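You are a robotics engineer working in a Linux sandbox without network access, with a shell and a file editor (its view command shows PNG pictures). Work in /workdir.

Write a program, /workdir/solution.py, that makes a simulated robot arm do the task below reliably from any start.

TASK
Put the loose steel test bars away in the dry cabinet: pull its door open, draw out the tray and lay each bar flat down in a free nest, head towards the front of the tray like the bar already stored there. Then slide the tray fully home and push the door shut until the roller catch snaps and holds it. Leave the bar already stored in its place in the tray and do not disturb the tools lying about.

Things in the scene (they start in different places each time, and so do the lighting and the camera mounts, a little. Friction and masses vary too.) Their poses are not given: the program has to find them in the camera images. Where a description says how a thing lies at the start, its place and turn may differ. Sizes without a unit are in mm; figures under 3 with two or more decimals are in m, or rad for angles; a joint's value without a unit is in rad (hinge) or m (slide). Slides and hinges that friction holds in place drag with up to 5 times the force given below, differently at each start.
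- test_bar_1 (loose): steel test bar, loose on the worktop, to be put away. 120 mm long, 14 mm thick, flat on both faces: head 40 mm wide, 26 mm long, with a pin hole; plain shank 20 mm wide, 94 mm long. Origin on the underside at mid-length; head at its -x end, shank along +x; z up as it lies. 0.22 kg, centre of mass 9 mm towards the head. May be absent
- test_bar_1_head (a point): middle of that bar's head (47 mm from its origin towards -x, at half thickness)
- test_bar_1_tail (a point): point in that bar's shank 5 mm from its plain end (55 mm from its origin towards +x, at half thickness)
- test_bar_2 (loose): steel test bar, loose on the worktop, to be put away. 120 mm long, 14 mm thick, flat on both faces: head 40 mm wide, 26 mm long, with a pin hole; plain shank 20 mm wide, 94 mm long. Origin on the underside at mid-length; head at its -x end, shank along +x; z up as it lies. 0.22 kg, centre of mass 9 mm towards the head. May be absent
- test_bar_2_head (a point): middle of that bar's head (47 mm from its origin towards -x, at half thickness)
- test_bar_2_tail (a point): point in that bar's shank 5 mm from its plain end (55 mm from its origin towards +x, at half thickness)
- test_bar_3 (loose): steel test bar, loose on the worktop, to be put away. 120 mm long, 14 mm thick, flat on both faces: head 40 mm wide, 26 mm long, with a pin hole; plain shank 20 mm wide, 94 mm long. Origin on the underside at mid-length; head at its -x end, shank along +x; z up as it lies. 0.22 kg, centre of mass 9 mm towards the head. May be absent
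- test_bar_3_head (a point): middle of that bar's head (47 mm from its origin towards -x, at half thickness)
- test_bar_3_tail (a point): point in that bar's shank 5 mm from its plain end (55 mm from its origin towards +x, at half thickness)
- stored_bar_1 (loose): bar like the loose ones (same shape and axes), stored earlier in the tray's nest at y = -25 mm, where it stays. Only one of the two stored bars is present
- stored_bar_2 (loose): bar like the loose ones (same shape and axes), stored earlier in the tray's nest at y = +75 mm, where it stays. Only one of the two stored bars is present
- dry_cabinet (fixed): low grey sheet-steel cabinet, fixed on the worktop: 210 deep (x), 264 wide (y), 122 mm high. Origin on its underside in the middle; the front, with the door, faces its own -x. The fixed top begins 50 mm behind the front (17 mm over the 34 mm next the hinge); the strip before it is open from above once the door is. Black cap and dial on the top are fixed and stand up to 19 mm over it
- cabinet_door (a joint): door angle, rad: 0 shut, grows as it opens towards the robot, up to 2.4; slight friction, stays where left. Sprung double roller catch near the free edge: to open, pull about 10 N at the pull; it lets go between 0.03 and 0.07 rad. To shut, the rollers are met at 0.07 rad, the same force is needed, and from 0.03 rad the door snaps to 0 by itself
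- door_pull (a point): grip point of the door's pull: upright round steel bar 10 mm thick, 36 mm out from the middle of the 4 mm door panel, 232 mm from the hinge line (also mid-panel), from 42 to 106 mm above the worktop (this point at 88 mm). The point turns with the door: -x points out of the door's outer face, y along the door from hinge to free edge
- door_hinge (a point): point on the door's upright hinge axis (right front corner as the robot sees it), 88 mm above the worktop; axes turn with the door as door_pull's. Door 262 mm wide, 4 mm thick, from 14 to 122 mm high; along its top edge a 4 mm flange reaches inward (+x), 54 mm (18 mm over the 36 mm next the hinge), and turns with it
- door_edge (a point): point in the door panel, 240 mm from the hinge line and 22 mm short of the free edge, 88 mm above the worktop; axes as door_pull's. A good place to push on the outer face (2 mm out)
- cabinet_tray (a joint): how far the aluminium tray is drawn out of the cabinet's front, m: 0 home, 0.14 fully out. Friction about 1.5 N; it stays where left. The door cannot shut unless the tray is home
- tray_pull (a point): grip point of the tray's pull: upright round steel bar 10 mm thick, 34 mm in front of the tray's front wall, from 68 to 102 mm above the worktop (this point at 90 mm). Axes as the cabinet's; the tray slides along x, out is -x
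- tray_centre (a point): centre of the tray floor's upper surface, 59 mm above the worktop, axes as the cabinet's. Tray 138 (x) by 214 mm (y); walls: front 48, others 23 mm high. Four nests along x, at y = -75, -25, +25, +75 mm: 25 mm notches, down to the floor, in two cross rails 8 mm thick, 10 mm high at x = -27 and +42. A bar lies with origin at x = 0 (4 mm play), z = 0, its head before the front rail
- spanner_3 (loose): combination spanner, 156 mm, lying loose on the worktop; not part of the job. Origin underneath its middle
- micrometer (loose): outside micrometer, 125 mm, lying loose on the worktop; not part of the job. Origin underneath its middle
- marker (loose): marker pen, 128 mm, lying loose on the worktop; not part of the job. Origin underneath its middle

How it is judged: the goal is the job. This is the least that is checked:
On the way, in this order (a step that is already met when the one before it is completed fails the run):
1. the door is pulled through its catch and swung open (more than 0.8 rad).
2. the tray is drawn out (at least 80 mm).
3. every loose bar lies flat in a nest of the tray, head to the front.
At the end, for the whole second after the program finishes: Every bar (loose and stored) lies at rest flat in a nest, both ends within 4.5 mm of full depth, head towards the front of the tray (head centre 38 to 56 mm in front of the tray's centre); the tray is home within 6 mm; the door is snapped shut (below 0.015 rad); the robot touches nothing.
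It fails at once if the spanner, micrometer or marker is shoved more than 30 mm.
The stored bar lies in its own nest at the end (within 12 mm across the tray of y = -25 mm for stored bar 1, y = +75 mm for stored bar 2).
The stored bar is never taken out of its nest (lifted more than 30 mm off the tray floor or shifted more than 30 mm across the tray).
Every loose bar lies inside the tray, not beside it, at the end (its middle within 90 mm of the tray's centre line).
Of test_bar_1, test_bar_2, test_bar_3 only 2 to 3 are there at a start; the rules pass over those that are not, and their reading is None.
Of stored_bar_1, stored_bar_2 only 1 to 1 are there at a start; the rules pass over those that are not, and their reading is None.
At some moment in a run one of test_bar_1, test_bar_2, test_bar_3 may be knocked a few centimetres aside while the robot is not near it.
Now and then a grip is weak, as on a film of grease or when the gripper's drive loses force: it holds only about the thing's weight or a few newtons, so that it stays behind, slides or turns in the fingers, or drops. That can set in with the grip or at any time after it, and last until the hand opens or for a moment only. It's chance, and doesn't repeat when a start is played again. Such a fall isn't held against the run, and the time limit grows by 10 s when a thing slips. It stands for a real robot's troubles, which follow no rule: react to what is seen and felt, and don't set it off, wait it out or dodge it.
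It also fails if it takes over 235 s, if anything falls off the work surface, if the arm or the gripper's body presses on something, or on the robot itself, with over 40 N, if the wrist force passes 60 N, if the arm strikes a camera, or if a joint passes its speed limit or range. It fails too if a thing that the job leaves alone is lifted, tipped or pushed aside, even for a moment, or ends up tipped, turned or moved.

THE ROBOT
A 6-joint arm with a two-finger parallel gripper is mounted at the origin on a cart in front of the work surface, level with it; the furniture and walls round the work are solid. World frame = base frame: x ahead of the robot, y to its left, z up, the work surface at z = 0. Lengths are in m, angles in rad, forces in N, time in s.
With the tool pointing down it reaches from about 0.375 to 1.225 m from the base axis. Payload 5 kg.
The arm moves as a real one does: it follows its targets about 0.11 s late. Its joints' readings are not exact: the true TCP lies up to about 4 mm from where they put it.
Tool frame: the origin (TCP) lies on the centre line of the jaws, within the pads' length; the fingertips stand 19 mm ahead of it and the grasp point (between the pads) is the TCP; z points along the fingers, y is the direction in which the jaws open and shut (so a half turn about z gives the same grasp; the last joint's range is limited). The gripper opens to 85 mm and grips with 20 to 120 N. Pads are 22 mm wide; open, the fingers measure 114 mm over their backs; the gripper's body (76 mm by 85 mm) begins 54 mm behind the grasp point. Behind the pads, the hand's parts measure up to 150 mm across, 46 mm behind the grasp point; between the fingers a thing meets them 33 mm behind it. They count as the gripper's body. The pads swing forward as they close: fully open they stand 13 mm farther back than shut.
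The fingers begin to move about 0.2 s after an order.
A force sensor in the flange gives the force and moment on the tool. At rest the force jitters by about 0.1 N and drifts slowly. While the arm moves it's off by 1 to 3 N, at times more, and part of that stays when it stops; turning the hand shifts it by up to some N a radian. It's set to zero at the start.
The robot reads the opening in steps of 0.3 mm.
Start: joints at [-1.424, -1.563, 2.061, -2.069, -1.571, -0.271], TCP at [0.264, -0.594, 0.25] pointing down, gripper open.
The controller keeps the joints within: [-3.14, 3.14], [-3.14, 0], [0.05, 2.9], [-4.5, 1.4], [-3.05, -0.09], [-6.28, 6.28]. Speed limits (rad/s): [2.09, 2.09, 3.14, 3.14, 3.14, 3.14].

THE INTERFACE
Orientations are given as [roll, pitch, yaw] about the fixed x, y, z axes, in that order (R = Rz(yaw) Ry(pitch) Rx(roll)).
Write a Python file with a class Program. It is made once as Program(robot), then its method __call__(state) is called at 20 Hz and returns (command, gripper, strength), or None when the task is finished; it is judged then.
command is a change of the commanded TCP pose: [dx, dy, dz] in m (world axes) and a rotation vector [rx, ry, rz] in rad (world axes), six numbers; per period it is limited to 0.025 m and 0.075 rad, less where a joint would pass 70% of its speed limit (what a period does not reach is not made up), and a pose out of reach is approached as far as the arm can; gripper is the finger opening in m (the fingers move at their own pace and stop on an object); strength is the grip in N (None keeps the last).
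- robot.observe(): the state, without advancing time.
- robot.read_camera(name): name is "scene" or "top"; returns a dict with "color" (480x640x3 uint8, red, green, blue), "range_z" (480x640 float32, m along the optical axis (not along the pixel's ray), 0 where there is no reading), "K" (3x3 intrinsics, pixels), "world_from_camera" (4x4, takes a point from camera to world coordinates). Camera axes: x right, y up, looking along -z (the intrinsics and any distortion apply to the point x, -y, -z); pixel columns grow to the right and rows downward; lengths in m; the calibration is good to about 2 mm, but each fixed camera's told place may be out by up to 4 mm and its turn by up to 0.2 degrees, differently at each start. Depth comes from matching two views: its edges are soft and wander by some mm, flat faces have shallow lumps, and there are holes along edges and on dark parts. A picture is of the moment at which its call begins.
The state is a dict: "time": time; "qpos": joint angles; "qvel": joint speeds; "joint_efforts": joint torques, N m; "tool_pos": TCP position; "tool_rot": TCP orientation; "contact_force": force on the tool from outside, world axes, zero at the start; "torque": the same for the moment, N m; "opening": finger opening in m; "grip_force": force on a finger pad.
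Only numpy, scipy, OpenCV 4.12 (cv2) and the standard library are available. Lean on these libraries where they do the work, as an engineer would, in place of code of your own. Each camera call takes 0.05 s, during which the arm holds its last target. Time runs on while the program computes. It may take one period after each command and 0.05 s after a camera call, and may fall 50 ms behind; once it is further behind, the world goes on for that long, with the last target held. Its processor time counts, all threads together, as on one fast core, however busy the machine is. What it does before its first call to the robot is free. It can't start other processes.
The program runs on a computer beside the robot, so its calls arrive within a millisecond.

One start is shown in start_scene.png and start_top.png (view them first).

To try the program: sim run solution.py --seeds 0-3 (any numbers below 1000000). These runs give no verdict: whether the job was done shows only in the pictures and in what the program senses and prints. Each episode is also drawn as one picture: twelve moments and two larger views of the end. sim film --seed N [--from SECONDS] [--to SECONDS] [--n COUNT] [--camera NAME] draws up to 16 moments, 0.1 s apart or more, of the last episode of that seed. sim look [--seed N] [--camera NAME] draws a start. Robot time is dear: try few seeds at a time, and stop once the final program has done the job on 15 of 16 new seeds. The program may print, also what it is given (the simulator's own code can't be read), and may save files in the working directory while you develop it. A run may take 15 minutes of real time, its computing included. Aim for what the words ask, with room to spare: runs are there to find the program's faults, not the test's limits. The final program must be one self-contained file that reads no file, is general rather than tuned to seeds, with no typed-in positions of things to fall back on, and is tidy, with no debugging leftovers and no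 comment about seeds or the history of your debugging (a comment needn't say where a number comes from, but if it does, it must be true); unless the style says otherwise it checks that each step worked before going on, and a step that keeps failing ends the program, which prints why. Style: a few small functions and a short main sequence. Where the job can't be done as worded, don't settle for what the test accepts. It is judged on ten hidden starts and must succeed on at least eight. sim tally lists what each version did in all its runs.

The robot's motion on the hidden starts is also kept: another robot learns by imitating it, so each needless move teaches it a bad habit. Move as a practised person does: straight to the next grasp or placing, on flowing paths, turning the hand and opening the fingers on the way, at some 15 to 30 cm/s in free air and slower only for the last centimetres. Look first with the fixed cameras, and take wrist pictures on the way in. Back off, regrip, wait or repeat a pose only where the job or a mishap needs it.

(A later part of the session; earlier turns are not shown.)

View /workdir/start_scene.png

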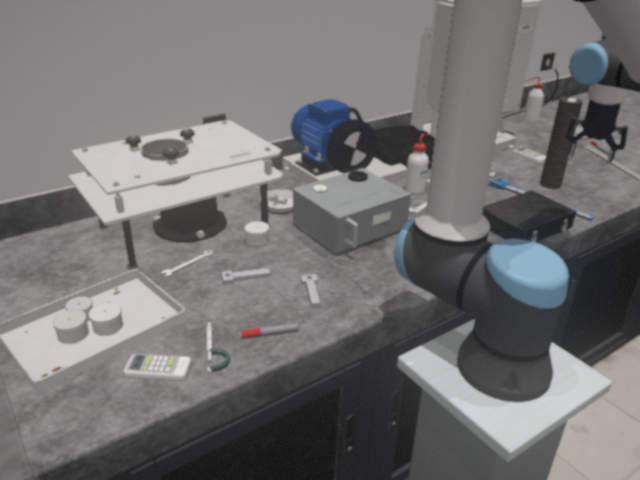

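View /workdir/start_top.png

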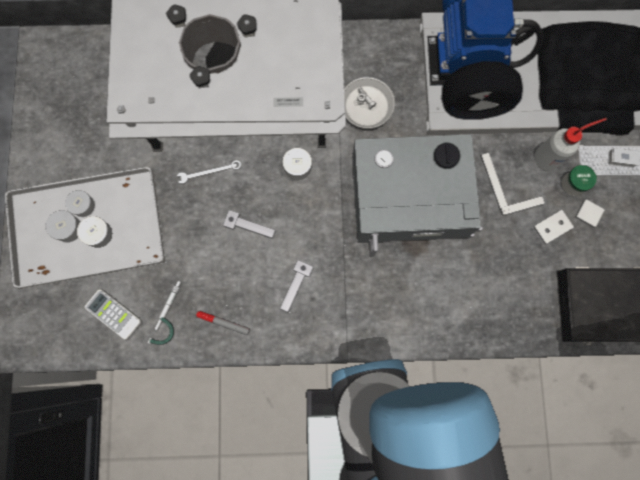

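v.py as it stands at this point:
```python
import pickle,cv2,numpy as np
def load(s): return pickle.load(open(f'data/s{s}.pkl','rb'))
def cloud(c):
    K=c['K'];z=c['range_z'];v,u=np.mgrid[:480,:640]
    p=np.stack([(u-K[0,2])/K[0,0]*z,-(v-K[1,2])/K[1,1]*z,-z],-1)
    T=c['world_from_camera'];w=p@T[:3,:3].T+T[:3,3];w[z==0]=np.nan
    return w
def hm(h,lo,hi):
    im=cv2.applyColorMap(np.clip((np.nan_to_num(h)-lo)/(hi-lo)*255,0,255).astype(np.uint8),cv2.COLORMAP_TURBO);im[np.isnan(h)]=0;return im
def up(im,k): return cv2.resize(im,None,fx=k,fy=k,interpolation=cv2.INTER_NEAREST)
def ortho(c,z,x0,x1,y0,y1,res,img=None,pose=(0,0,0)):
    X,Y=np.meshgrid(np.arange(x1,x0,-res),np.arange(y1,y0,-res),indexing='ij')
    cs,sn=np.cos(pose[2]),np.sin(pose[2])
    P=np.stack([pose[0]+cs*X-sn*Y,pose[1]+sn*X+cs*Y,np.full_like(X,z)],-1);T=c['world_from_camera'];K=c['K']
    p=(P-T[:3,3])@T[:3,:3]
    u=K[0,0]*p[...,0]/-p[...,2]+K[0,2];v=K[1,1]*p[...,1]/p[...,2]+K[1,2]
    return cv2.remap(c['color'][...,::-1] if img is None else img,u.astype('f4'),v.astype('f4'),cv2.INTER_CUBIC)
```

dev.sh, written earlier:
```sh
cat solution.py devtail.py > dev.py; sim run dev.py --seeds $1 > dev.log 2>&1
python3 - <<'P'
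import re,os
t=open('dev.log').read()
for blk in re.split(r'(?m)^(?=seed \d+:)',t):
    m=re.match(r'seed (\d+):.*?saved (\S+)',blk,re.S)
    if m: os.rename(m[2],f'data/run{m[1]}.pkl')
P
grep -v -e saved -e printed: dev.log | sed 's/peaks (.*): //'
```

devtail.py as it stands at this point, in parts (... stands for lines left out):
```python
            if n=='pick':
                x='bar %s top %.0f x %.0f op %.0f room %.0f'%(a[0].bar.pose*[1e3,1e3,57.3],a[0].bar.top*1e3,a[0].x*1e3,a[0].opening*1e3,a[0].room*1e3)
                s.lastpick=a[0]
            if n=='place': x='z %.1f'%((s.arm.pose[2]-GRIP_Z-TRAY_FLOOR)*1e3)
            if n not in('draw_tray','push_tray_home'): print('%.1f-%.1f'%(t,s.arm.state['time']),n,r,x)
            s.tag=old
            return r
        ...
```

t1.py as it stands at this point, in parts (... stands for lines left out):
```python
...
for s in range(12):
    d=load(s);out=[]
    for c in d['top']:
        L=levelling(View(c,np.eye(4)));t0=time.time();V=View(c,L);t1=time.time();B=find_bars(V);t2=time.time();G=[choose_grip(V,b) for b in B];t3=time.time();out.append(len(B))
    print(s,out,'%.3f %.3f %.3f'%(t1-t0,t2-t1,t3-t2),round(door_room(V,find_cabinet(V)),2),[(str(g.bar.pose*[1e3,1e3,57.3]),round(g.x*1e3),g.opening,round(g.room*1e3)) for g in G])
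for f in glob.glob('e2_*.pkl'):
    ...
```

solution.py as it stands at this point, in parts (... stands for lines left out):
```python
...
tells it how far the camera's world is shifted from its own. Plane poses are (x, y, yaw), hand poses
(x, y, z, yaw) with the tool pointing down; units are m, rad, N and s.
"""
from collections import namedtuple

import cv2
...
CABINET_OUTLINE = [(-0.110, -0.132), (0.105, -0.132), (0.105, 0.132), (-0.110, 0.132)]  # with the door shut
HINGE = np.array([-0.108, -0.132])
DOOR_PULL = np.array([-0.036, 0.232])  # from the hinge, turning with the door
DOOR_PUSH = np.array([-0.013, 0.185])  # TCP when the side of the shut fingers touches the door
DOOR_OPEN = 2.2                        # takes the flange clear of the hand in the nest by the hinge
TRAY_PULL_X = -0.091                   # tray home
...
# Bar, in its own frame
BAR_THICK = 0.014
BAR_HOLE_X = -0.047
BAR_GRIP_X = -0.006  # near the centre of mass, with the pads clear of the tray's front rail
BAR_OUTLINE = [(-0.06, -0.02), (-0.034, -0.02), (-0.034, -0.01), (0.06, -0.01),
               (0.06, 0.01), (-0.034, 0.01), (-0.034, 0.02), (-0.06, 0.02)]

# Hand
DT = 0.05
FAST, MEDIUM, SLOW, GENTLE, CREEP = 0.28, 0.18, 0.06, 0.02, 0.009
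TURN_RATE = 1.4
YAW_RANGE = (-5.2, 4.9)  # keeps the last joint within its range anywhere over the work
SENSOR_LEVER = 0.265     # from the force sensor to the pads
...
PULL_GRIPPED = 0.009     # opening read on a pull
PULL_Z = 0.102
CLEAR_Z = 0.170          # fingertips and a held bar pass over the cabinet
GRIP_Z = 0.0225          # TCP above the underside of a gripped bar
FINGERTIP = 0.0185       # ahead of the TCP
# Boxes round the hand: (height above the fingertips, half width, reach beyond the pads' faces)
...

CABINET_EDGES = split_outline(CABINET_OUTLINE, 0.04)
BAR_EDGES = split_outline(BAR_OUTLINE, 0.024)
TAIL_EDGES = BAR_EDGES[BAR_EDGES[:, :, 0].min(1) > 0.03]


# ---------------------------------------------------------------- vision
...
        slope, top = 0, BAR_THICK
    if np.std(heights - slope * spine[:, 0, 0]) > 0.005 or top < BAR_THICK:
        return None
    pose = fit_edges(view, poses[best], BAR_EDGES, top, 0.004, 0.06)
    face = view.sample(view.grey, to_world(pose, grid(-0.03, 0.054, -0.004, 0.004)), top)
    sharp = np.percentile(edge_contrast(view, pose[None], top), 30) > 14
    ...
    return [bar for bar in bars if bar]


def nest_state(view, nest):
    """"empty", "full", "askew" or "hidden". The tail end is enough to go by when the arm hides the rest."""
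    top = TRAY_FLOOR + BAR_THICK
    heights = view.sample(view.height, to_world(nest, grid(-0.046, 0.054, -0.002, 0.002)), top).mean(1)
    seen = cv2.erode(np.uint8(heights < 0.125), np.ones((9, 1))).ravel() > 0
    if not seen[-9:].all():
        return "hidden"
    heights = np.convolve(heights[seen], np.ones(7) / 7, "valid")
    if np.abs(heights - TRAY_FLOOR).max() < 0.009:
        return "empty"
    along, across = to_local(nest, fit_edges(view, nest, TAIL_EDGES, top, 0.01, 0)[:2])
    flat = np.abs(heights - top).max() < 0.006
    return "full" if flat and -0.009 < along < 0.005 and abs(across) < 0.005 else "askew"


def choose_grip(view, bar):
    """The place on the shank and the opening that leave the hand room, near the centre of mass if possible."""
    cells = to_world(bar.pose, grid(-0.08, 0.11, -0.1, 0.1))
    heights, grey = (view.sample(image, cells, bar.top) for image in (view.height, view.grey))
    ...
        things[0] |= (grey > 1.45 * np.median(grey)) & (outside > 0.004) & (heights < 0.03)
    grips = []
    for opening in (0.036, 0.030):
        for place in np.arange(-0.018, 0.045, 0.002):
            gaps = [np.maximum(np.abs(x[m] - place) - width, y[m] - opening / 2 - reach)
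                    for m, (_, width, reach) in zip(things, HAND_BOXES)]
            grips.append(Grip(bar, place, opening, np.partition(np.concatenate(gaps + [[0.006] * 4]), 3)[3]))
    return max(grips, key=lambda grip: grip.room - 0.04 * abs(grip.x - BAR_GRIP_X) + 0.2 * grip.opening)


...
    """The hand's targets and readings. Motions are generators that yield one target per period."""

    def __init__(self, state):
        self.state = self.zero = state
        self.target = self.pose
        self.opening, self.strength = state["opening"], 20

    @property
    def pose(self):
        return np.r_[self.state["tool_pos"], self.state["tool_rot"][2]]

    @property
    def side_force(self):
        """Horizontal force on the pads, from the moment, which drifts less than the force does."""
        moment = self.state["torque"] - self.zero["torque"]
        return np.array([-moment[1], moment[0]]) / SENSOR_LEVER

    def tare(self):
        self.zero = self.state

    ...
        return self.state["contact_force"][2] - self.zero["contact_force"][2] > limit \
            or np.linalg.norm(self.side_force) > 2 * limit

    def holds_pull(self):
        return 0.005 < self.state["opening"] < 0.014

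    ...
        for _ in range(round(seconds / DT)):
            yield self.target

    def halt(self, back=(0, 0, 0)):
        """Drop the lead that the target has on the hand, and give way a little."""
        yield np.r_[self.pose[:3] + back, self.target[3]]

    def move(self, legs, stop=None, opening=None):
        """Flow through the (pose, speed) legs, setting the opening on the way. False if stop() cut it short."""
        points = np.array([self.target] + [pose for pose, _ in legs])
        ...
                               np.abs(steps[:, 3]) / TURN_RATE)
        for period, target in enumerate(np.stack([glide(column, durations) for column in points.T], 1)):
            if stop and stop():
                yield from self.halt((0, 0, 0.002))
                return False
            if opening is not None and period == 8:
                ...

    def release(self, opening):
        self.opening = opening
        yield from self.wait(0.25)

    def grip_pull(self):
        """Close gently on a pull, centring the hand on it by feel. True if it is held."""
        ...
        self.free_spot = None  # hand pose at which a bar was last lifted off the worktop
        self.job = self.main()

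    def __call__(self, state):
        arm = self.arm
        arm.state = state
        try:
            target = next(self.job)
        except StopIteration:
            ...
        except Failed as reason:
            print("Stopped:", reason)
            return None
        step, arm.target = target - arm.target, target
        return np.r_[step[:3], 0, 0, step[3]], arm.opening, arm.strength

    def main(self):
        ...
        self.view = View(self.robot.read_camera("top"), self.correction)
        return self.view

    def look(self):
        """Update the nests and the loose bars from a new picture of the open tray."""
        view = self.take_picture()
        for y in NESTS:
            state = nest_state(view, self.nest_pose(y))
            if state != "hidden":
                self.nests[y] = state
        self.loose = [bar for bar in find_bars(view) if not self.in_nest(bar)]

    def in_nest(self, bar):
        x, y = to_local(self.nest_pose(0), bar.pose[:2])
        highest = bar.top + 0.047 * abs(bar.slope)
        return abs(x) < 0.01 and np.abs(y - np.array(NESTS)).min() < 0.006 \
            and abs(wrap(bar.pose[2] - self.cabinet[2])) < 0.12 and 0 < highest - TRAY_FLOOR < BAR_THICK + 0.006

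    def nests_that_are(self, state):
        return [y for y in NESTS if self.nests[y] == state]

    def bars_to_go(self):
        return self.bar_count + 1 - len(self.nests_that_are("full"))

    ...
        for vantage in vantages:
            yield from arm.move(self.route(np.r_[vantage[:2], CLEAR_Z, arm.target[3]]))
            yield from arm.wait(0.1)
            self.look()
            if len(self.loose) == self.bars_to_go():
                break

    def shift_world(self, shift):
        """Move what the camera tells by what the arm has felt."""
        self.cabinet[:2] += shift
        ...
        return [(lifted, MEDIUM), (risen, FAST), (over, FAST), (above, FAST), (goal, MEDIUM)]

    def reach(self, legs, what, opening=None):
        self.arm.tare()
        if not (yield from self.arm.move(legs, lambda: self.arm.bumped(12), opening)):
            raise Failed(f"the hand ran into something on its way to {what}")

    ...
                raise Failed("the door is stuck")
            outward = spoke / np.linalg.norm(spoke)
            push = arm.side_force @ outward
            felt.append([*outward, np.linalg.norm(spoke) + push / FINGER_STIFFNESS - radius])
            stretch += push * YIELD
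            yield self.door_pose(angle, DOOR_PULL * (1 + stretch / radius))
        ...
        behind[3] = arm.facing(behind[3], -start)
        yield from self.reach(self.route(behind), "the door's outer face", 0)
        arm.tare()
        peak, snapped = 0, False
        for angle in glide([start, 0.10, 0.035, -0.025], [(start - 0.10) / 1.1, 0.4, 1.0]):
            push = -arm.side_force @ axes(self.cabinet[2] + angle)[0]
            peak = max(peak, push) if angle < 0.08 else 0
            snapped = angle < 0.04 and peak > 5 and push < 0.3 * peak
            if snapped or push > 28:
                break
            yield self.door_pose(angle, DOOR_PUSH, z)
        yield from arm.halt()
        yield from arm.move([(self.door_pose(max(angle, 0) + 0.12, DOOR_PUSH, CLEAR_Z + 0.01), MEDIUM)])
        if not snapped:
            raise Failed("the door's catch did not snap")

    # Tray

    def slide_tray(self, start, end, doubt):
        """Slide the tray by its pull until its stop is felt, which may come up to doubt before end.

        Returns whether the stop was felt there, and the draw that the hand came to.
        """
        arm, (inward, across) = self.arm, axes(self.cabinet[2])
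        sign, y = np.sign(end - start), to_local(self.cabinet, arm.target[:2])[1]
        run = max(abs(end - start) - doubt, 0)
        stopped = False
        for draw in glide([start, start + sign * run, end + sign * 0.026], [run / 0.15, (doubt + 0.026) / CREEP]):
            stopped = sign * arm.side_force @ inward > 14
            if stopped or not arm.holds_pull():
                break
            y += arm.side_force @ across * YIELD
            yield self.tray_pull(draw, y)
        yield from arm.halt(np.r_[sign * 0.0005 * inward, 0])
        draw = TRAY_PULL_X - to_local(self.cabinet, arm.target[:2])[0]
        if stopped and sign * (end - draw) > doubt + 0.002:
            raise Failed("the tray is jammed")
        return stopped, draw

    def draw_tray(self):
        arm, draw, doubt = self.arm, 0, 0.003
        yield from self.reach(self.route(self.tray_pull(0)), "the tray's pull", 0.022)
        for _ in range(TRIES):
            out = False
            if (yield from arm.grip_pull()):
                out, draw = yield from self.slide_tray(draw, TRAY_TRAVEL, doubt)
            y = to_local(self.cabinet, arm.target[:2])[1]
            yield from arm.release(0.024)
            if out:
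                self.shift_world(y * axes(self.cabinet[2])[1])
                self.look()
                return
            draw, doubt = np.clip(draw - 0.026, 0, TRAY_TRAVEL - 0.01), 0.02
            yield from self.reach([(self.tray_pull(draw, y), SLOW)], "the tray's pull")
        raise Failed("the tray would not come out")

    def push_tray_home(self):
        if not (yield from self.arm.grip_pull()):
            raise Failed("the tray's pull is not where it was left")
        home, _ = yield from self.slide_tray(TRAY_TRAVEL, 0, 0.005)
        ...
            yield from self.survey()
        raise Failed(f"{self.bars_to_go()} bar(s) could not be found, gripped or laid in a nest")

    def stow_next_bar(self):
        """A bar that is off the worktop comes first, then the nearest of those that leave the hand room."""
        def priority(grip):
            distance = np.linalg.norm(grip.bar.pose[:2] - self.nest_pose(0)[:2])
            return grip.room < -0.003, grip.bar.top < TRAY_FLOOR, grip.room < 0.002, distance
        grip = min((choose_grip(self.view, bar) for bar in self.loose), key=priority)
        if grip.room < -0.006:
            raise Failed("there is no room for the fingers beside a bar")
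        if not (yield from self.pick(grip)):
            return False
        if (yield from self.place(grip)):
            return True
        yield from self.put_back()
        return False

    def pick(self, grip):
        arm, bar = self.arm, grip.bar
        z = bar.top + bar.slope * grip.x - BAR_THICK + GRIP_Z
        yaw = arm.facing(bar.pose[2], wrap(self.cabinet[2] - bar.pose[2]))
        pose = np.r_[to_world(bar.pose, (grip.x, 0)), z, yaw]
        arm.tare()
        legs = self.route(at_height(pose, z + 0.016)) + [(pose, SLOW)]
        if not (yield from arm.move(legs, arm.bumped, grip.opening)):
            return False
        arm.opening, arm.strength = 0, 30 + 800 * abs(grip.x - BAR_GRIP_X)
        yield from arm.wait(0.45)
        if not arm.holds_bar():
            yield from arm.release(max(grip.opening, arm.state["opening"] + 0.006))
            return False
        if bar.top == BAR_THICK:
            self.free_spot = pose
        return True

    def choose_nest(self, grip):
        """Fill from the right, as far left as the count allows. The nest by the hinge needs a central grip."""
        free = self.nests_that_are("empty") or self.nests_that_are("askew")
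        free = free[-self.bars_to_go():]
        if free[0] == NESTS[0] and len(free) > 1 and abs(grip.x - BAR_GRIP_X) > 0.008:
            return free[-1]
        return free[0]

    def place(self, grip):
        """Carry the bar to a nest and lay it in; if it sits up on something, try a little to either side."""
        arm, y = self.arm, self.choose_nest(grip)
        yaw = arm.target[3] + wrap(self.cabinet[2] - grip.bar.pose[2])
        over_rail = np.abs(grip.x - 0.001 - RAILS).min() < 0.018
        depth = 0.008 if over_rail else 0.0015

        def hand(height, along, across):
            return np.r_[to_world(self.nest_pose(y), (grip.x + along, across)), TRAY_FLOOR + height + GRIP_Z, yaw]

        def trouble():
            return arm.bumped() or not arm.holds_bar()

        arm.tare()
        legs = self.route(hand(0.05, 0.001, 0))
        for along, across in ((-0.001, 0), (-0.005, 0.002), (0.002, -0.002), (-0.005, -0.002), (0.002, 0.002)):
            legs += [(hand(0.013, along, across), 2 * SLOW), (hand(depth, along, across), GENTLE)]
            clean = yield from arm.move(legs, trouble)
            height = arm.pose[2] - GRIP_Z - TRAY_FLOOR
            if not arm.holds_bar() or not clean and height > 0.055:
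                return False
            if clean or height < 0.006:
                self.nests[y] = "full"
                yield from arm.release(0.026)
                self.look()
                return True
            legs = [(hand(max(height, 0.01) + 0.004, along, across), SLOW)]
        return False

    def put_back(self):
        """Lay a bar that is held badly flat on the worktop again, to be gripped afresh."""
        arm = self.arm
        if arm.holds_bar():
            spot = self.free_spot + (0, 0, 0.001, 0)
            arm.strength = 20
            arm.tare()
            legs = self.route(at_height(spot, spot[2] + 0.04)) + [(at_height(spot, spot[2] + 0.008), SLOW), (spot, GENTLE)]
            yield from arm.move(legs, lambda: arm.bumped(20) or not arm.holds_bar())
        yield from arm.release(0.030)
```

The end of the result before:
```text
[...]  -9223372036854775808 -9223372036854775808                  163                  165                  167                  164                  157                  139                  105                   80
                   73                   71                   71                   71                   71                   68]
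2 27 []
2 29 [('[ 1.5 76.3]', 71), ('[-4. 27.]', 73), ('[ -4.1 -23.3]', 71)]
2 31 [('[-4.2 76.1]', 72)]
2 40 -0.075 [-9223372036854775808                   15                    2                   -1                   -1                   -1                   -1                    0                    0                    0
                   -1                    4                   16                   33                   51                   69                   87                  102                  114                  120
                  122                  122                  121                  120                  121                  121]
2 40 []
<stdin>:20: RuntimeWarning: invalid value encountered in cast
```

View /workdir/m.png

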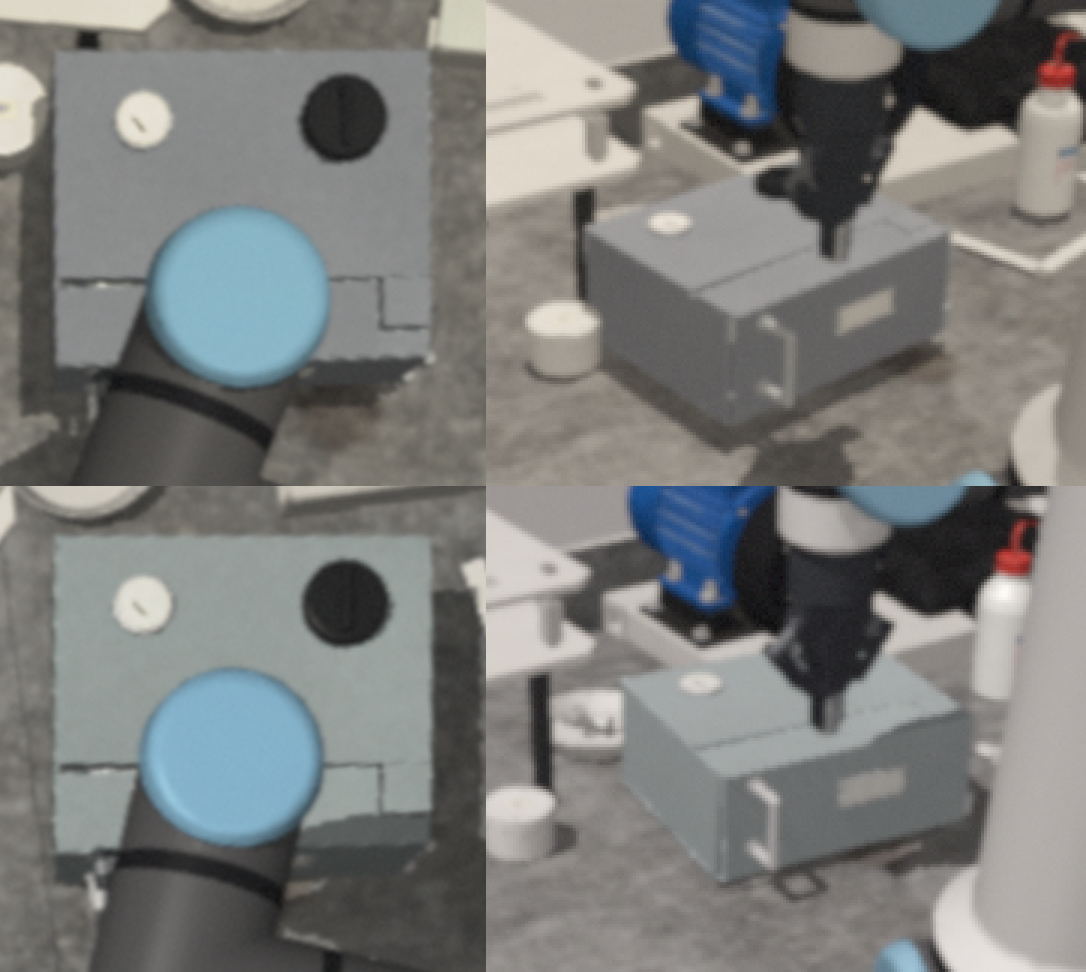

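```bash
cd /workdir; python3 - <<'E'
s=open('solution.py').read()
def rep(a,b):
    global s
    assert s.count(a)==1,(s.count(a),a)
    s=s.replace(a,b)
def between(a,b,new):
    global s
    i=s.index(a); j=s.index(b,i) if b else len(s)
    s=s[:i]+new+s[j:]
rep("from collections import namedtuple","from collections import deque, namedtuple")
rep("DOOR_PUSH = ","PULL_CIRCLE = 0.2338                   # radius of the pull's path as the hand feels it\nDOOR_PUSH = ")
rep("BAR_GRIP_X = -0.006  # near the centre of mass, with the pads clear of the tray's front rail\n",
"BAR_GRIP_X = -0.005    # near the centre of mass, with the pads clear of the tray's front rail\nHINGE_GRIP_X = -0.011  # for the nest by the hinge, where the hand must fit the notch in the door's flange\n")
rep("0.06, 0.02, 0.009\nTURN_RATE = 1.4","0.06, 0.018, 0.008\nTURN_RATE = 1.3")
rep("GRIP_Z = 0.0225 ","GRIP_Z = 0.0235 ")
rep("TAIL_EDGES = BAR_EDGES[BAR_EDGES[:, :, 0].min(1) > 0.03]\n","HOLE_EDGES = split_outline(0.0062 * axes(np.arange(8) * np.pi / 4)[0].T + (BAR_HOLE_X, 0), 1)\n")
rep("fit_edges(view, poses[best], BAR_EDGES, top, 0.004, 0.06)","fit_edges(view, poses[best], np.r_[BAR_EDGES, HOLE_EDGES], top, 0.003, 0.06)")
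between("def nest_state","def choose_grip",'''def nest_state(view, nest):
    """One of empty, full, askew and hidden. The tail end is enough to go by when the arm hides the rest."""
    top = TRAY_FLOOR + BAR_THICK
    patch = view.sample(view.height, to_world(nest, grid(-0.046, 0.052, -0.008, 0.008)), top)
    seen = cv2.erode(np.uint8(patch.max(1) < 0.125), np.ones((13, 1))).ravel() > 0
    if not seen[-7:].all():
        return "hidden"
    heights = np.convolve(patch[seen, 3:6].mean(1), np.ones(7) / 7, "valid")
    if np.abs(heights - TRAY_FLOOR).max() < 0.007:
        return "empty"
    return "full" if np.abs(heights - top + 0.001).max() < 0.006 else "askew"


''')
rep('''def choose_grip(view, bar):
    """The place on the shank and the opening that leave the hand room, near the centre of mass if possible."""''','''def choose_grip(view, bar, best_x):
    """The place on the shank, as near best_x as may be, and the opening that leave the hand room."""''')
rep("np.arange(-0.018, 0.045, 0.002)","np.arange(-0.017, 0.045, 0.002)")
rep("abs(grip.x - BAR_GRIP_X) + 0.2","abs(grip.x - best_x) + 0.2")
rep('''        self.state = self.zero = state
        self.target = self.pose
        self.opening, self.strength = state["opening"], 20
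''','''        self.state = self.zero = state
        self.recent = deque(maxlen=9)
        self.target = self.pose
        self.opening, self.strength = state["opening"], 20

    def update(self, state):
        self.state = state
        self.recent.append([-state["torque"][1] / SENSOR_LEVER, state["torque"][0] / SENSOR_LEVER,
                            state["contact_force"][2]])
''')
between("    def tare(self)","    def holds_pull",'''    @property
    def jolt(self):
        """The part of the force that has only just set in."""
        return self.recent[-1] - np.median(self.recent, axis=0)

    def tare(self):
        self.zero = self.state

    def bumped(self, limit=6):
        return self.jolt[2] > limit or np.linalg.norm(self.jolt[:2]) > 1.5 * limit

''')
rep("def halt(self, back=(0, 0, 0))","def halt(self, back=(0, 0, 0))")
rep("def move(self, legs, stop=None, opening=None):","def move(self, legs, stop=None, opening=None, back=(0, 0, 0.002)):")
rep("yield from self.halt((0, 0, 0.002))","yield from self.halt(back)")
rep("        yield from self.wait(0.25)\n","        yield from self.wait(0.3)\n")
rep("        arm.state = state\n","        arm.update(state)\n")
rep('''        step, arm.target = target - arm.target, target
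''','''        step = target - arm.target
        step /= max(1, np.linalg.norm(step[:3]) / 0.024, abs(step[3]) / 0.074)
        arm.target = arm.target + step
''')
between("    def look(self)","    def in_nest",'''    def look(self):
        self.loose = [bar for bar in find_bars(self.take_picture()) if not self.in_nest(bar)]

    def look_into_tray(self):
        self.look()
        for y in NESTS:
            state = nest_state(self.view, self.nest_pose(y))
            if state != "hidden":
                self.nests[y] = state

    def has_moved(self, bar):
        """Whether a new picture shows the bar's place but not the bar in it."""
        self.look()
        place = self.view.sample(self.view.height, to_world(bar.pose, grid(-0.07, 0.07, -0.03, 0.03)), bar.top)
        return place.max() < 0.05 and not any(
            np.linalg.norm(seen.pose[:2] - bar.pose[:2]) < 0.003 and abs(wrap(seen.pose[2] - bar.pose[2])) < 0.05
            for seen in self.loose)

''')
rep('''            self.look()
            if len(self.loose) == self''','''            self.look_into_tray()
            if len(self.loose) == self''')
between("    def shift_world","    # Places",'''    def shift_world(self, shift, turn=0):
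        """Correct what the camera tells by what the arm has felt: a shift, and a turn about the cabinet."""
        fix, centre = np.eye(4), self.cabinet[:2]
        fix[:2, :2] = axes(turn).T
        fix[:2, 3] = centre + shift - fix[:2, :2] @ centre
        self.correction = fix @ self.correction
        self.cabinet = self.cabinet + np.r_[shift, turn]

''')
rep('''        self.arm.tare()
        if not (yield from self.arm.move(legs, lambda: self.arm.bumped(12), opening)):''','''        if not (yield from self.arm.move(legs, lambda: self.arm.bumped(12), opening)):''')
rep("push / FINGER_STIFFNESS - radius]","push / FINGER_STIFFNESS - PULL_CIRCLE]")
between("        peak, snapped = 0, False","    # Tray",'''        peak, snapped = 0, False
        for angle in glide([start, 0.10, 0.02, -0.025], [(start - 0.10) / 1.1, 0.5, 1.0]):
            push = -arm.side_force @ axes(self.cabinet[2] + angle)[0]
            gap = -to_local(door_frame(self.cabinet, 0), arm.pose[:2])[0] + DOOR_PUSH[0]
            peak = max(peak, push) if gap < 0.02 else 0
            snapped = snapped or (gap < 0.009 and peak > 6 and push < 2)
            if push > (6 if snapped else 30) or (snapped and gap < 0.0015):
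                break
            yield self.door_pose(angle, DOOR_PUSH, z)
        yield from arm.halt()
        yield from arm.move([(self.door_pose(max(angle, 0) + 0.12, DOOR_PUSH, CLEAR_Z + 0.01), MEDIUM)])
        if not snapped or gap > 0.004:
            raise Failed("the door's catch did not snap")

''')
between("    def slide_tray","    def push_tray_home",'''    def slide_tray(self, start, end, doubt):
        """Slide the tray by its pull until its stop is felt, which may come up to doubt before end.

        Returns whether the stop was felt, and the pull's track in the cabinet's frame.
        """
        arm, (inward, across) = self.arm, axes(self.cabinet[2])
        sign, y = np.sign(end - start), to_local(self.cabinet, arm.target[:2])[1]
        run, track = max(abs(end - start) - doubt, 0), []
        for draw in glide([start, start + sign * run, end + sign * 0.026], [run / 0.15, (doubt + 0.026) / CREEP]):
            track.append(to_local(self.cabinet, arm.pose[:2]) + (0, arm.side_force @ across / FINGER_STIFFNESS))
            stopped = sign * arm.side_force @ inward > 11
            if stopped or not arm.holds_pull():
                break
            y += arm.side_force @ across * YIELD
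            yield self.tray_pull(draw, y)
        yield from arm.halt(np.r_[sign * 0.0005 * inward, 0])
        if stopped and abs(end - draw) > doubt + 0.005 and sign * (end - draw) > 0:
            raise Failed("the tray is jammed")
        return stopped, np.array(track)

    def draw_tray(self):
        arm, draw, doubt, track = self.arm, 0, 0.003, np.empty((0, 2))
        yield from self.reach(self.route(self.tray_pull(0)), "the tray's pull", 0.020)
        for _ in range(TRIES):
            out = False
            if (yield from arm.grip_pull()):
                out, more = yield from self.slide_tray(draw, TRAY_TRAVEL, doubt)
                track = np.r_[track, more]
            yield from arm.release(0.024)
            if out:
                slope, across = np.polyfit(*track.T, 1)
                self.shift_world(across * axes(self.cabinet[2])[1], slope)
                self.look_into_tray()
                return
            x, y = to_local(self.cabinet, arm.target[:2])
            draw, doubt = np.clip(TRAY_PULL_X - x - 0.026, 0, TRAY_TRAVEL - 0.01), 0.02
            yield from self.reach([(self.tray_pull(draw, y), SLOW)], "the tray's pull")
        raise Failed("the tray would not come out")

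''')
rep('''0.020)
                self.look()''','''0.018)
                self.look_into_tray()''')
between("    def stow_next_bar",None,'''    def stow_next_bar(self):
        """Fill the leftmost free nests that are needed, starting with the one nearest the hinge."""
        free = (self.nests_that_are("empty") or self.nests_that_are("askew"))[-self.bars_to_go():]
        best_x = HINGE_GRIP_X if free[0] == NESTS[0] else BAR_GRIP_X

        def priority(grip):
            return (grip.room < -0.003, grip.bar.top < TRAY_FLOOR, grip.room < 0.002, abs(grip.x - best_x) > 0.005,
                    np.linalg.norm(grip.bar.pose[:2] - self.nest_pose(0)[:2]))

        grip = min((choose_grip(self.view, bar, best_x) for bar in self.loose), key=priority)
        if grip.room < -0.006:
            raise Failed("there is no room for the fingers beside a bar")
        nest = free[-1] if free[0] == NESTS[0] and abs(grip.x - best_x) > 0.005 else free[0]
        if not (yield from self.pick(grip)):
            return False
        if (yield from self.place(grip, nest)):
            return True
        yield from self.put_back()
        return False

    def pick(self, grip):
        """Grip a bar, checking once more on the way in that it still lies there."""
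        arm, bar = self.arm, grip.bar
        z = bar.top + bar.slope * grip.x - BAR_THICK + GRIP_Z
        yaw = arm.facing(bar.pose[2], wrap(self.cabinet[2] - bar.pose[2]))
        pose = np.r_[to_world(bar.pose, (grip.x, 0)), z, yaw]
        check_due = np.linalg.norm(arm.target[:2] - pose[:2]) > 0.25

        def trouble():
            nonlocal check_due
            if check_due and np.linalg.norm(arm.target[:2] - pose[:2]) < 0.19:
                check_due = False
                return self.has_moved(bar)
            return arm.bumped()

        if not (yield from arm.move(self.route(at_height(pose, z + 0.016)) + [(pose, SLOW)], trouble, grip.opening)):
            return False
        arm.opening, arm.strength = 0, 30 + 800 * abs(grip.x - BAR_GRIP_X)
        yield from arm.wait(0.4)
        if not arm.holds_bar():
            yield from arm.release(max(grip.opening, arm.state["opening"] + 0.006))
            return False
        if bar.top == BAR_THICK:
            self.free_spot = pose
        return True

    def place(self, grip, y):
        """Carry the bar to nest y, touch the tray's front wall with its head to find the nest, and lay it in."""
        arm, nest = self.arm, self.nest_pose(y)
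        yaw, inward = arm.target[3] + wrap(nest[2] - grip.bar.pose[2]), axes(nest[2])[0]

        def hand(x, across, height):
            return np.r_[to_world(nest, (x, across)), TRAY_FLOOR + height + GRIP_Z, yaw]

        def trouble():
            return arm.bumped() or not arm.holds_bar()

        def at_wall():
            return arm.pose[2] < TRAY_FLOOR + GRIP_Z + 0.04 and arm.jolt[:2] @ inward > 1.5

        legs = self.route(hand(grip.x + 0.001, 0, 0.055))
        legs += [(hand(grip.x + 0.001, 0, 0.029), 2 * SLOW), (hand(grip.x - 0.02, 0, 0.029), 0.7 * GENTLE)]
        yield from arm.move(legs, lambda: at_wall() or trouble(), back=np.r_[0.0035 * inward, 0])
        if not at_wall():
            return False
        x = to_local(nest, arm.target[:2])[0]
        depth = 0.007 if y == NESTS[0] or np.abs(x - RAILS).min() < 0.017 else 0.0015
        for across in (0, 0.002, -0.002):
            legs = [(hand(x, across, 0.014), SLOW), (hand(x, across, depth), GENTLE)]
            clean = yield from arm.move(legs, trouble)
            if not arm.holds_bar():
                break
            if clean or arm.pose[2] < TRAY_FLOOR + GRIP_Z + 0.006:
                self.nests[y] = "full"
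                yield from arm.release(0.024)
                self.look()
                return True
        return False

    def put_back(self):
        """Lay a bar that is held badly flat on the worktop again, to be gripped afresh."""
        arm = self.arm
        if arm.holds_bar():
            spot = self.free_spot + (0, 0, 0.001, 0)
            arm.strength = 20
            legs = self.route(spot + (0, 0, 0.04, 0)) + [(spot + (0, 0, 0.008, 0), SLOW), (spot, GENTLE)]
            yield from arm.move(legs, lambda: arm.bumped(20) or not arm.holds_bar())
        yield from arm.release(0.030)
''')
open('solution.py','w').write(s)
d=open('devtail.py').read()
i=d.index("    def shift_world"); j=d.index("    def __call__")
d=d[:i]+'''    def shift_world(s,d,turn=0):
        print('   shift',d@axes(s.cabinet[2]).T*1e3,'turn %.1f'%(turn*1e3)); super().shift_world(d,turn)
    def look_into_tray(s):
        super().look_into_tray(); print('   tray',''.join(nest_state(s.view,s.nest_pose(y))[0] for y in NESTS),s.bar_count,[str(b.pose*[1e3,1e3,57.3])+'@%.0f'%(b.top*1e3) for b in s.loose],
          [str(to_local(s.nest_pose(0),b.pose[:2])*1e3) for b in find_bars(s.view) if s.in_nest(b)])
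'''+d[j:]
d=d.replace("x='z %.1f'%((s.arm.pose[2]-GRIP_Z-TRAY_FLOOR)*1e3)","x='nest %.0f z %.1f dxy %s'%(a[1]*1e3,(s.arm.pose[2]-GRIP_Z-TRAY_FLOOR)*1e3,(to_local(s.nest_pose(a[1]),s.arm.pose[:2])-[a[0].x,0])*1e3)")
d=d.replace("            if n not in(","            if n=='slide_tray': print('   slide',r[0],r[1][-1]*1e3)\n            elif n not in(")
open('devtail.py','w').write(d)
E
cat > ends.py <<'E'
import sys
from v import *
from solution import *
o=[]
for s in sys.argv[1:]:
    log,pics,cab,L=pickle.load(open(f'data/run{s}.pkl','rb'))
    a,b=pics[-3][2],pics[-2][2]
    im=np.hstack([ortho(dict(a,world_from_camera=View(a,L).T),.073,-.22,-.04,-.14,.14,.0006,pose=cab)[:300],ortho(dict(b,world_from_camera=View(b,L).T),.122,-.17,.01,-.14,.14,.0006,pose=cab)[:300]])
    cv2.putText(im,s,(5,20),0,.7,(0,0,255),2);o.append(im)
if len(o)%2:o.append(o[0]*0)
cv2.imwrite('m.png',np.vstack([np.hstack(o[i:i+2]) for i in range(0,len(o),2)]))
E
sed -i 's/choose_grip(V,b)/choose_grip(V,b,BAR_GRIP_X)/' t1.py; python3 t1.py | cut -c1-220; bash dev.sh 0-3; python3 ends.py 0 1 2 3
```

View /workdir/m.png

```text
0 [3, 3, 3, 3] 0.009 0.014 0.009 2.2 [('[590.4 237.8 170.9]', -5, 0.036, 6), ('[ 496.4  113.9 -159.3]', -5, 0.036, 6), ('[461.2 313.1 -26.2]', -5, 0.036, 6)]
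1 [3, 3, 3, 3] 0.008 0.018 0.009 2.2 [('[558.7 269.8 173. ]', -5, 0.036, 6), ('[ 425.2  439.9 -145.3]', -5, 0.036, 6), ('[433.  181.9 -81.8]', -5, 0.036, 6)]
2 [2, 2, 2, 2] 0.011 0.015 0.005 2.2 [('[575.9 279.9 -17.8]', -5, 0.036, 6), ('[424.6 343.9  87. ]', -5, 0.036, 6)]
3 [3, 3, 3, 3] 0.009 0.024 0.008 2.2 [('[562.4 348.3 153.3]', -5, 0.036, 6), ('[470.7 264.2 140.9]', -5, 0.036, 6), ('[436.9 475.6  93.7]', 15, 0.036, 6)]
4 [2, 2, 2, 2] 0.008 0.020 0.005 2.2 [('[537.3 239.  151.2]', -5, 0.036, 6), ('[418.3 351.  157.5]', -5, 0.036, 6)]
5 [2, 2, 2, 2] 0.009 0.022 0.005 2.2 [('[ 540.6  321.7 -144.1]', -5, 0.036, 6), ('[490.9 392.4  63.1]', -5, 0.036, 6)]
6 [3, 3, 3, 3] 0.009 0.019 0.008 2.2 [('[584.1 235.5 -43.9]', -5, 0.036, 6), ('[466.1 400.7  -5. ]', -5, 0.036, 6), ('[377.1 316.5 124.7]', -5, 0.036, 6)]
7 [3, 3, 3, 3] 0.008 0.029 0.008 2.2 [('[588.5 342.2 -95.4]', -5, 0.036, 6), ('[452.2 418.3 159.8]', -5, 0.036, 6), ('[422.6 268.5  68.6]', -9, 0.036, 6)]
8 [2, 2, 2, 2] 0.009 0.022 0.005 2.2 [('[444.7 212.2  81.7]', -5, 0.036, 6), ('[440.  428.7  83.3]', -5, 0.036, 6)]
9 [2, 2, 2, 2] 0.010 0.025 0.005 2.2 [('[ 549.5  341.6 -170.9]', -5, 0.036, 6), ('[508.5 207.1  93.8]', -5, 0.036, 6)]
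10 [2, 2, 2, 2] 0.011 0.012 0.005 2.2 [('[574.  307.5  36.5]', -5, 0.036, 6), ('[ 490.5  382.6 -124.6]', -5, 0.036, 6)]
11 [3, 3, 3, 3] 0.010 0.014 0.008 2.2 [('[527.5 390.4 136.1]', -5, 0.036, 6), ('[460.5 290.1  20.4]', -5, 0.036, 6), ('[442.7 168.7  21.4]', -5, 0.036, 6)]
open 2.1900000000000017 0.008 ['askew', 'askew', 'askew', 'askew'] [('[-147.  390.]', 14, 0), ('[-239.1  454.3]', 14, 0)]
tray 2.1900000000000017 0.008 ['empty', 'full', 'empty', 'empty'] [('[-200.5  451.3]', 14, 0), ('[-147.3  390. ]', 14, 0)]
trayup 2.2100000000000013 0.008 ['hidden', 'full', 'empty', 'empty'] [('[-197.   450.7]', 14, 0), ('[-147.1  390. ]', 14, 0)]
aside 2.2050000000000014 0.008 ['empty', 'full', 'empty', 'empty'] [('[-197.1  450.7]', 14, 0), ('[-147.   390.2]', 14, 0), ('[-127.1  -23.6]', 72, np.float64(-0.02))]
nest None 0.008 ['hidden', 'hidden', 'hidden', 'hidden'] [('[-197.1  450.8]', 14, 0), ('[-147.1  389.9]', 14, 0)]
bar 2.1900000000000013 0.008 ['empty', 'full', 'empty', 'empty'] [('[-127.2  -23.7]', 72, np.float64(0.01))]
open 2.1650000000000014 0.008 ['askew', 'askew', 'askew', 'askew'] [('[-105.3  347.1]', 14, 0), ('[-248.3  409.2]', 14, 0), ('[-263.   257.4]', 14, 0)]
tray 2.1650000000000014 0.007 ['empty', 'full', 'empty', 'empty'] [('[-105.3  347. ]', 14, 0), ('[-248.1  409.4]', 14, 0), ('[-263.2  257.5]', 14, 0)]
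trayup 2.1700000000000013 0.007 ['empty', 'full', 'empty', 'empty'] [('[-105.3  347. ]', 14, 0), ('[-248.1  409.3]', 14, 0), ('[-262.9  257.5]', 14, 0)]
aside 2.1700000000000013 0.008 ['empty', 'full', 'empty', 'empty'] [('[-105.3  347. ]', 14, 0), ('[-248.1  409.1]', 14, 0), ('[-127.3  -22.2]', 73, np.float64(-0.02)), ('[-263.   257.6]', 14, 0)]
nest None 0.008 ['hidden', 'hidden', 'hidden', 'hidden'] [('[-105.2  347. ]', 14, 0), ('[-248.1  409.3]', 14, 0), ('[-263.   257.6]', 14, 0)]
bar 2.1600000000000015 0.008 ['empty', 'full', 'empty', 'empty'] [('[-127.2  -22.4]', 73, np.float64(0.01))]
seed 0: ran (55.9 s)
  {'wrist_N': 29.35, 'joint_speed': 0.53}
       shift [0.  2.4] turn 0.0
    4.5-7.6 swing_door 2.2 
       shift [-2.2  1. ] turn 0.0
    0.0-7.9 open_door None 
       slide True [-231.2   -1.1]
       shift [ 0.  -0.1] turn 4.1
       tray eeef 3 ['[587.8 240.9 171. ]@14', '[ 494.4  116.9 -159.1]@14', '[458.1 315.8 -26.1]@14'] ['[ 1.  75.7]']
    13.2-16.3 pick True bar [587.8 240.9 171. ] top 14 x -11 op 36 room 6
    16.3-21.9 place True nest -75 z 7.0 dxy [-5.6  0. ]
    21.9-25.6 pick True bar [458.3 315.8 -26. ] top 14 x -5 op 36 room 6
    25.6-30.2 place True nest -25 z 1.5 dxy [-1.5  0. ]
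    30.2-33.3 pick True bar [ 494.3  116.8 -159.4] top 14 x -17 op 30 room 4
    33.3-33.7 place False nest 25 z -37.3 dxy [-37.9 156.1]
    33.7-34.0 put_back None 
       tray hhef 3 ['[ 494.4  116.3 -159.1]@14'] ['[ 1.2 75.6]']
    34.0-35.9 survey None 
    35.9-38.4 pick True bar [ 494.4  116.3 -159.1] top 14 x -17 op 30 room 4
    38.4-44.0 place True nest 25 z 7.0 dxy [-5.6  0. ]
       tray ffff 3 [] ['[ 1.1 75.9]']
       slide True [-90.9   0.1]
    48.5-54.5 shut_door None 
seed 1: ran (51.25 s)
  {'wrist_N': 23.98, 'joint_speed': 0.57}
       shift [0.  0.9] turn 0.0
    4.8-7.8 swing_door 2.2 
       shift [2.  1.1] turn 0.0
    0.0-8.2 open_door None 
       slide True [-231.    -1.6]
       shift [ 0.  -0.3] turn 5.6
       tray eeef 3 ['[558.1 271.5 173.5]@14', '[ 423.7  440.9 -145.1]@14', '[432.9 183.1 -81.3]@14'] ['[ 0.7 72.3]']
    13.4-16.8 pick True bar [432.9 183.1 -81.3] top 14 x -11 op 36 room 6
    16.8-21.3 place True nest -75 z 7.0 dxy [-2.6  0. ]
    21.3-24.6 pick True bar [558.1 271.4 173.6] top 14 x -5 op 36 room 6
    24.6-30.2 place True nest -25 z 1.5 dxy [-3.6  0. ]
    30.2-34.0 pick True bar [ 423.9  440.8 -145. ] top 14 x -5 op 36 room 6
    34.0-39.4 place True nest 25 z 1.5 dxy [-3.8  0. ]
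       tray ffff 3 [] ['[ 0.4 76.2]']
       slide True [-91.1   0. ]
    43.9-49.9 shut_door None 
seed 2: ran (41.3 s)
  {'wrist_N': 29.87, 'joint_speed': 0.53}
       shift [0.  4.1] turn 0.0
    4.5-7.6 swing_door 2.2 
       shift [-0.8  1.2] turn 0.0
    0.0-7.9 open_door None 
       slide True [-231.1   -1.1]
       shift [ 0.  -0.4] turn 2.7
       tray eeef 2 ['[574.3 284.5 -17.8]@14', '[422.7 348.1  87.7]@14'] ['[ 1.  76.1]']
    13.2-16.4 pick True bar [574.3 284.5 -17.8] top 14 x -5 op 36 room 6
    16.4-21.1 place True nest -25 z 1.5 dxy [-2.  0.]
    21.1-24.7 pick True bar [422.7 348.3  87.3] top 14 x -5 op 36 room 6
    24.7-29.4 place True nest 25 z 1.5 dxy [-1.8  0. ]
       tray efff 2 [] ['[ 0.8 76.2]']
       slide True [-90.9   0.1]
    34.0-39.9 shut_door None 
seed 3: ran (53.05 s)
  {'wrist_N': 23.78, 'joint_speed': 0.52}
       shift [0.  1.3] turn 0.0
    4.5-7.5 swing_door 2.2 
       shift [0.1 0.9] turn 0.0
    0.0-7.8 open_door None 
       slide True [-231.    -1.7]
       shift [0.  0.2] turn 8.1
       tray eeef 3 ['[559.3 349.8 153.5]@14', '[468.1 265.  141.3]@14', '[432.6 476.4  94.2]@14'] ['[ 1.4 74.2]']
    13.1-16.3 pick True bar [468.1 265.  141.3] top 14 x -11 op 36 room 6
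    16.3-21.4 place True nest -75 z 7.0 dxy [-5.1  0. ]
    21.4-25.1 pick True bar [559.1 349.9 153.4] top 14 x -5 op 36 room 6
    25.1-30.6 place True nest -25 z 1.5 dxy [-4.2  0. ]
    30.6-34.8 pick True bar [432.5 476.3  94.2] top 14 x 15 op 36 room 6
    34.8-40.4 place True nest 25 z 1.5 dxy [-6.2  0. ]
       tray ffff 3 [] ['[-2.7 25.6]']
       slide True [-91.1   0.1]
    45.0-51.6 shut_door None 
seed 0 drawn, picture: /workdir/pics/film_25_0.png
seed 1 drawn, picture: /workdir/pics/film_25_1.png
seed 2 drawn, picture: /workdir/pics/film_25_2.png
seed 3 drawn, picture: /workdir/pics/film_25_3.png
4 run
```

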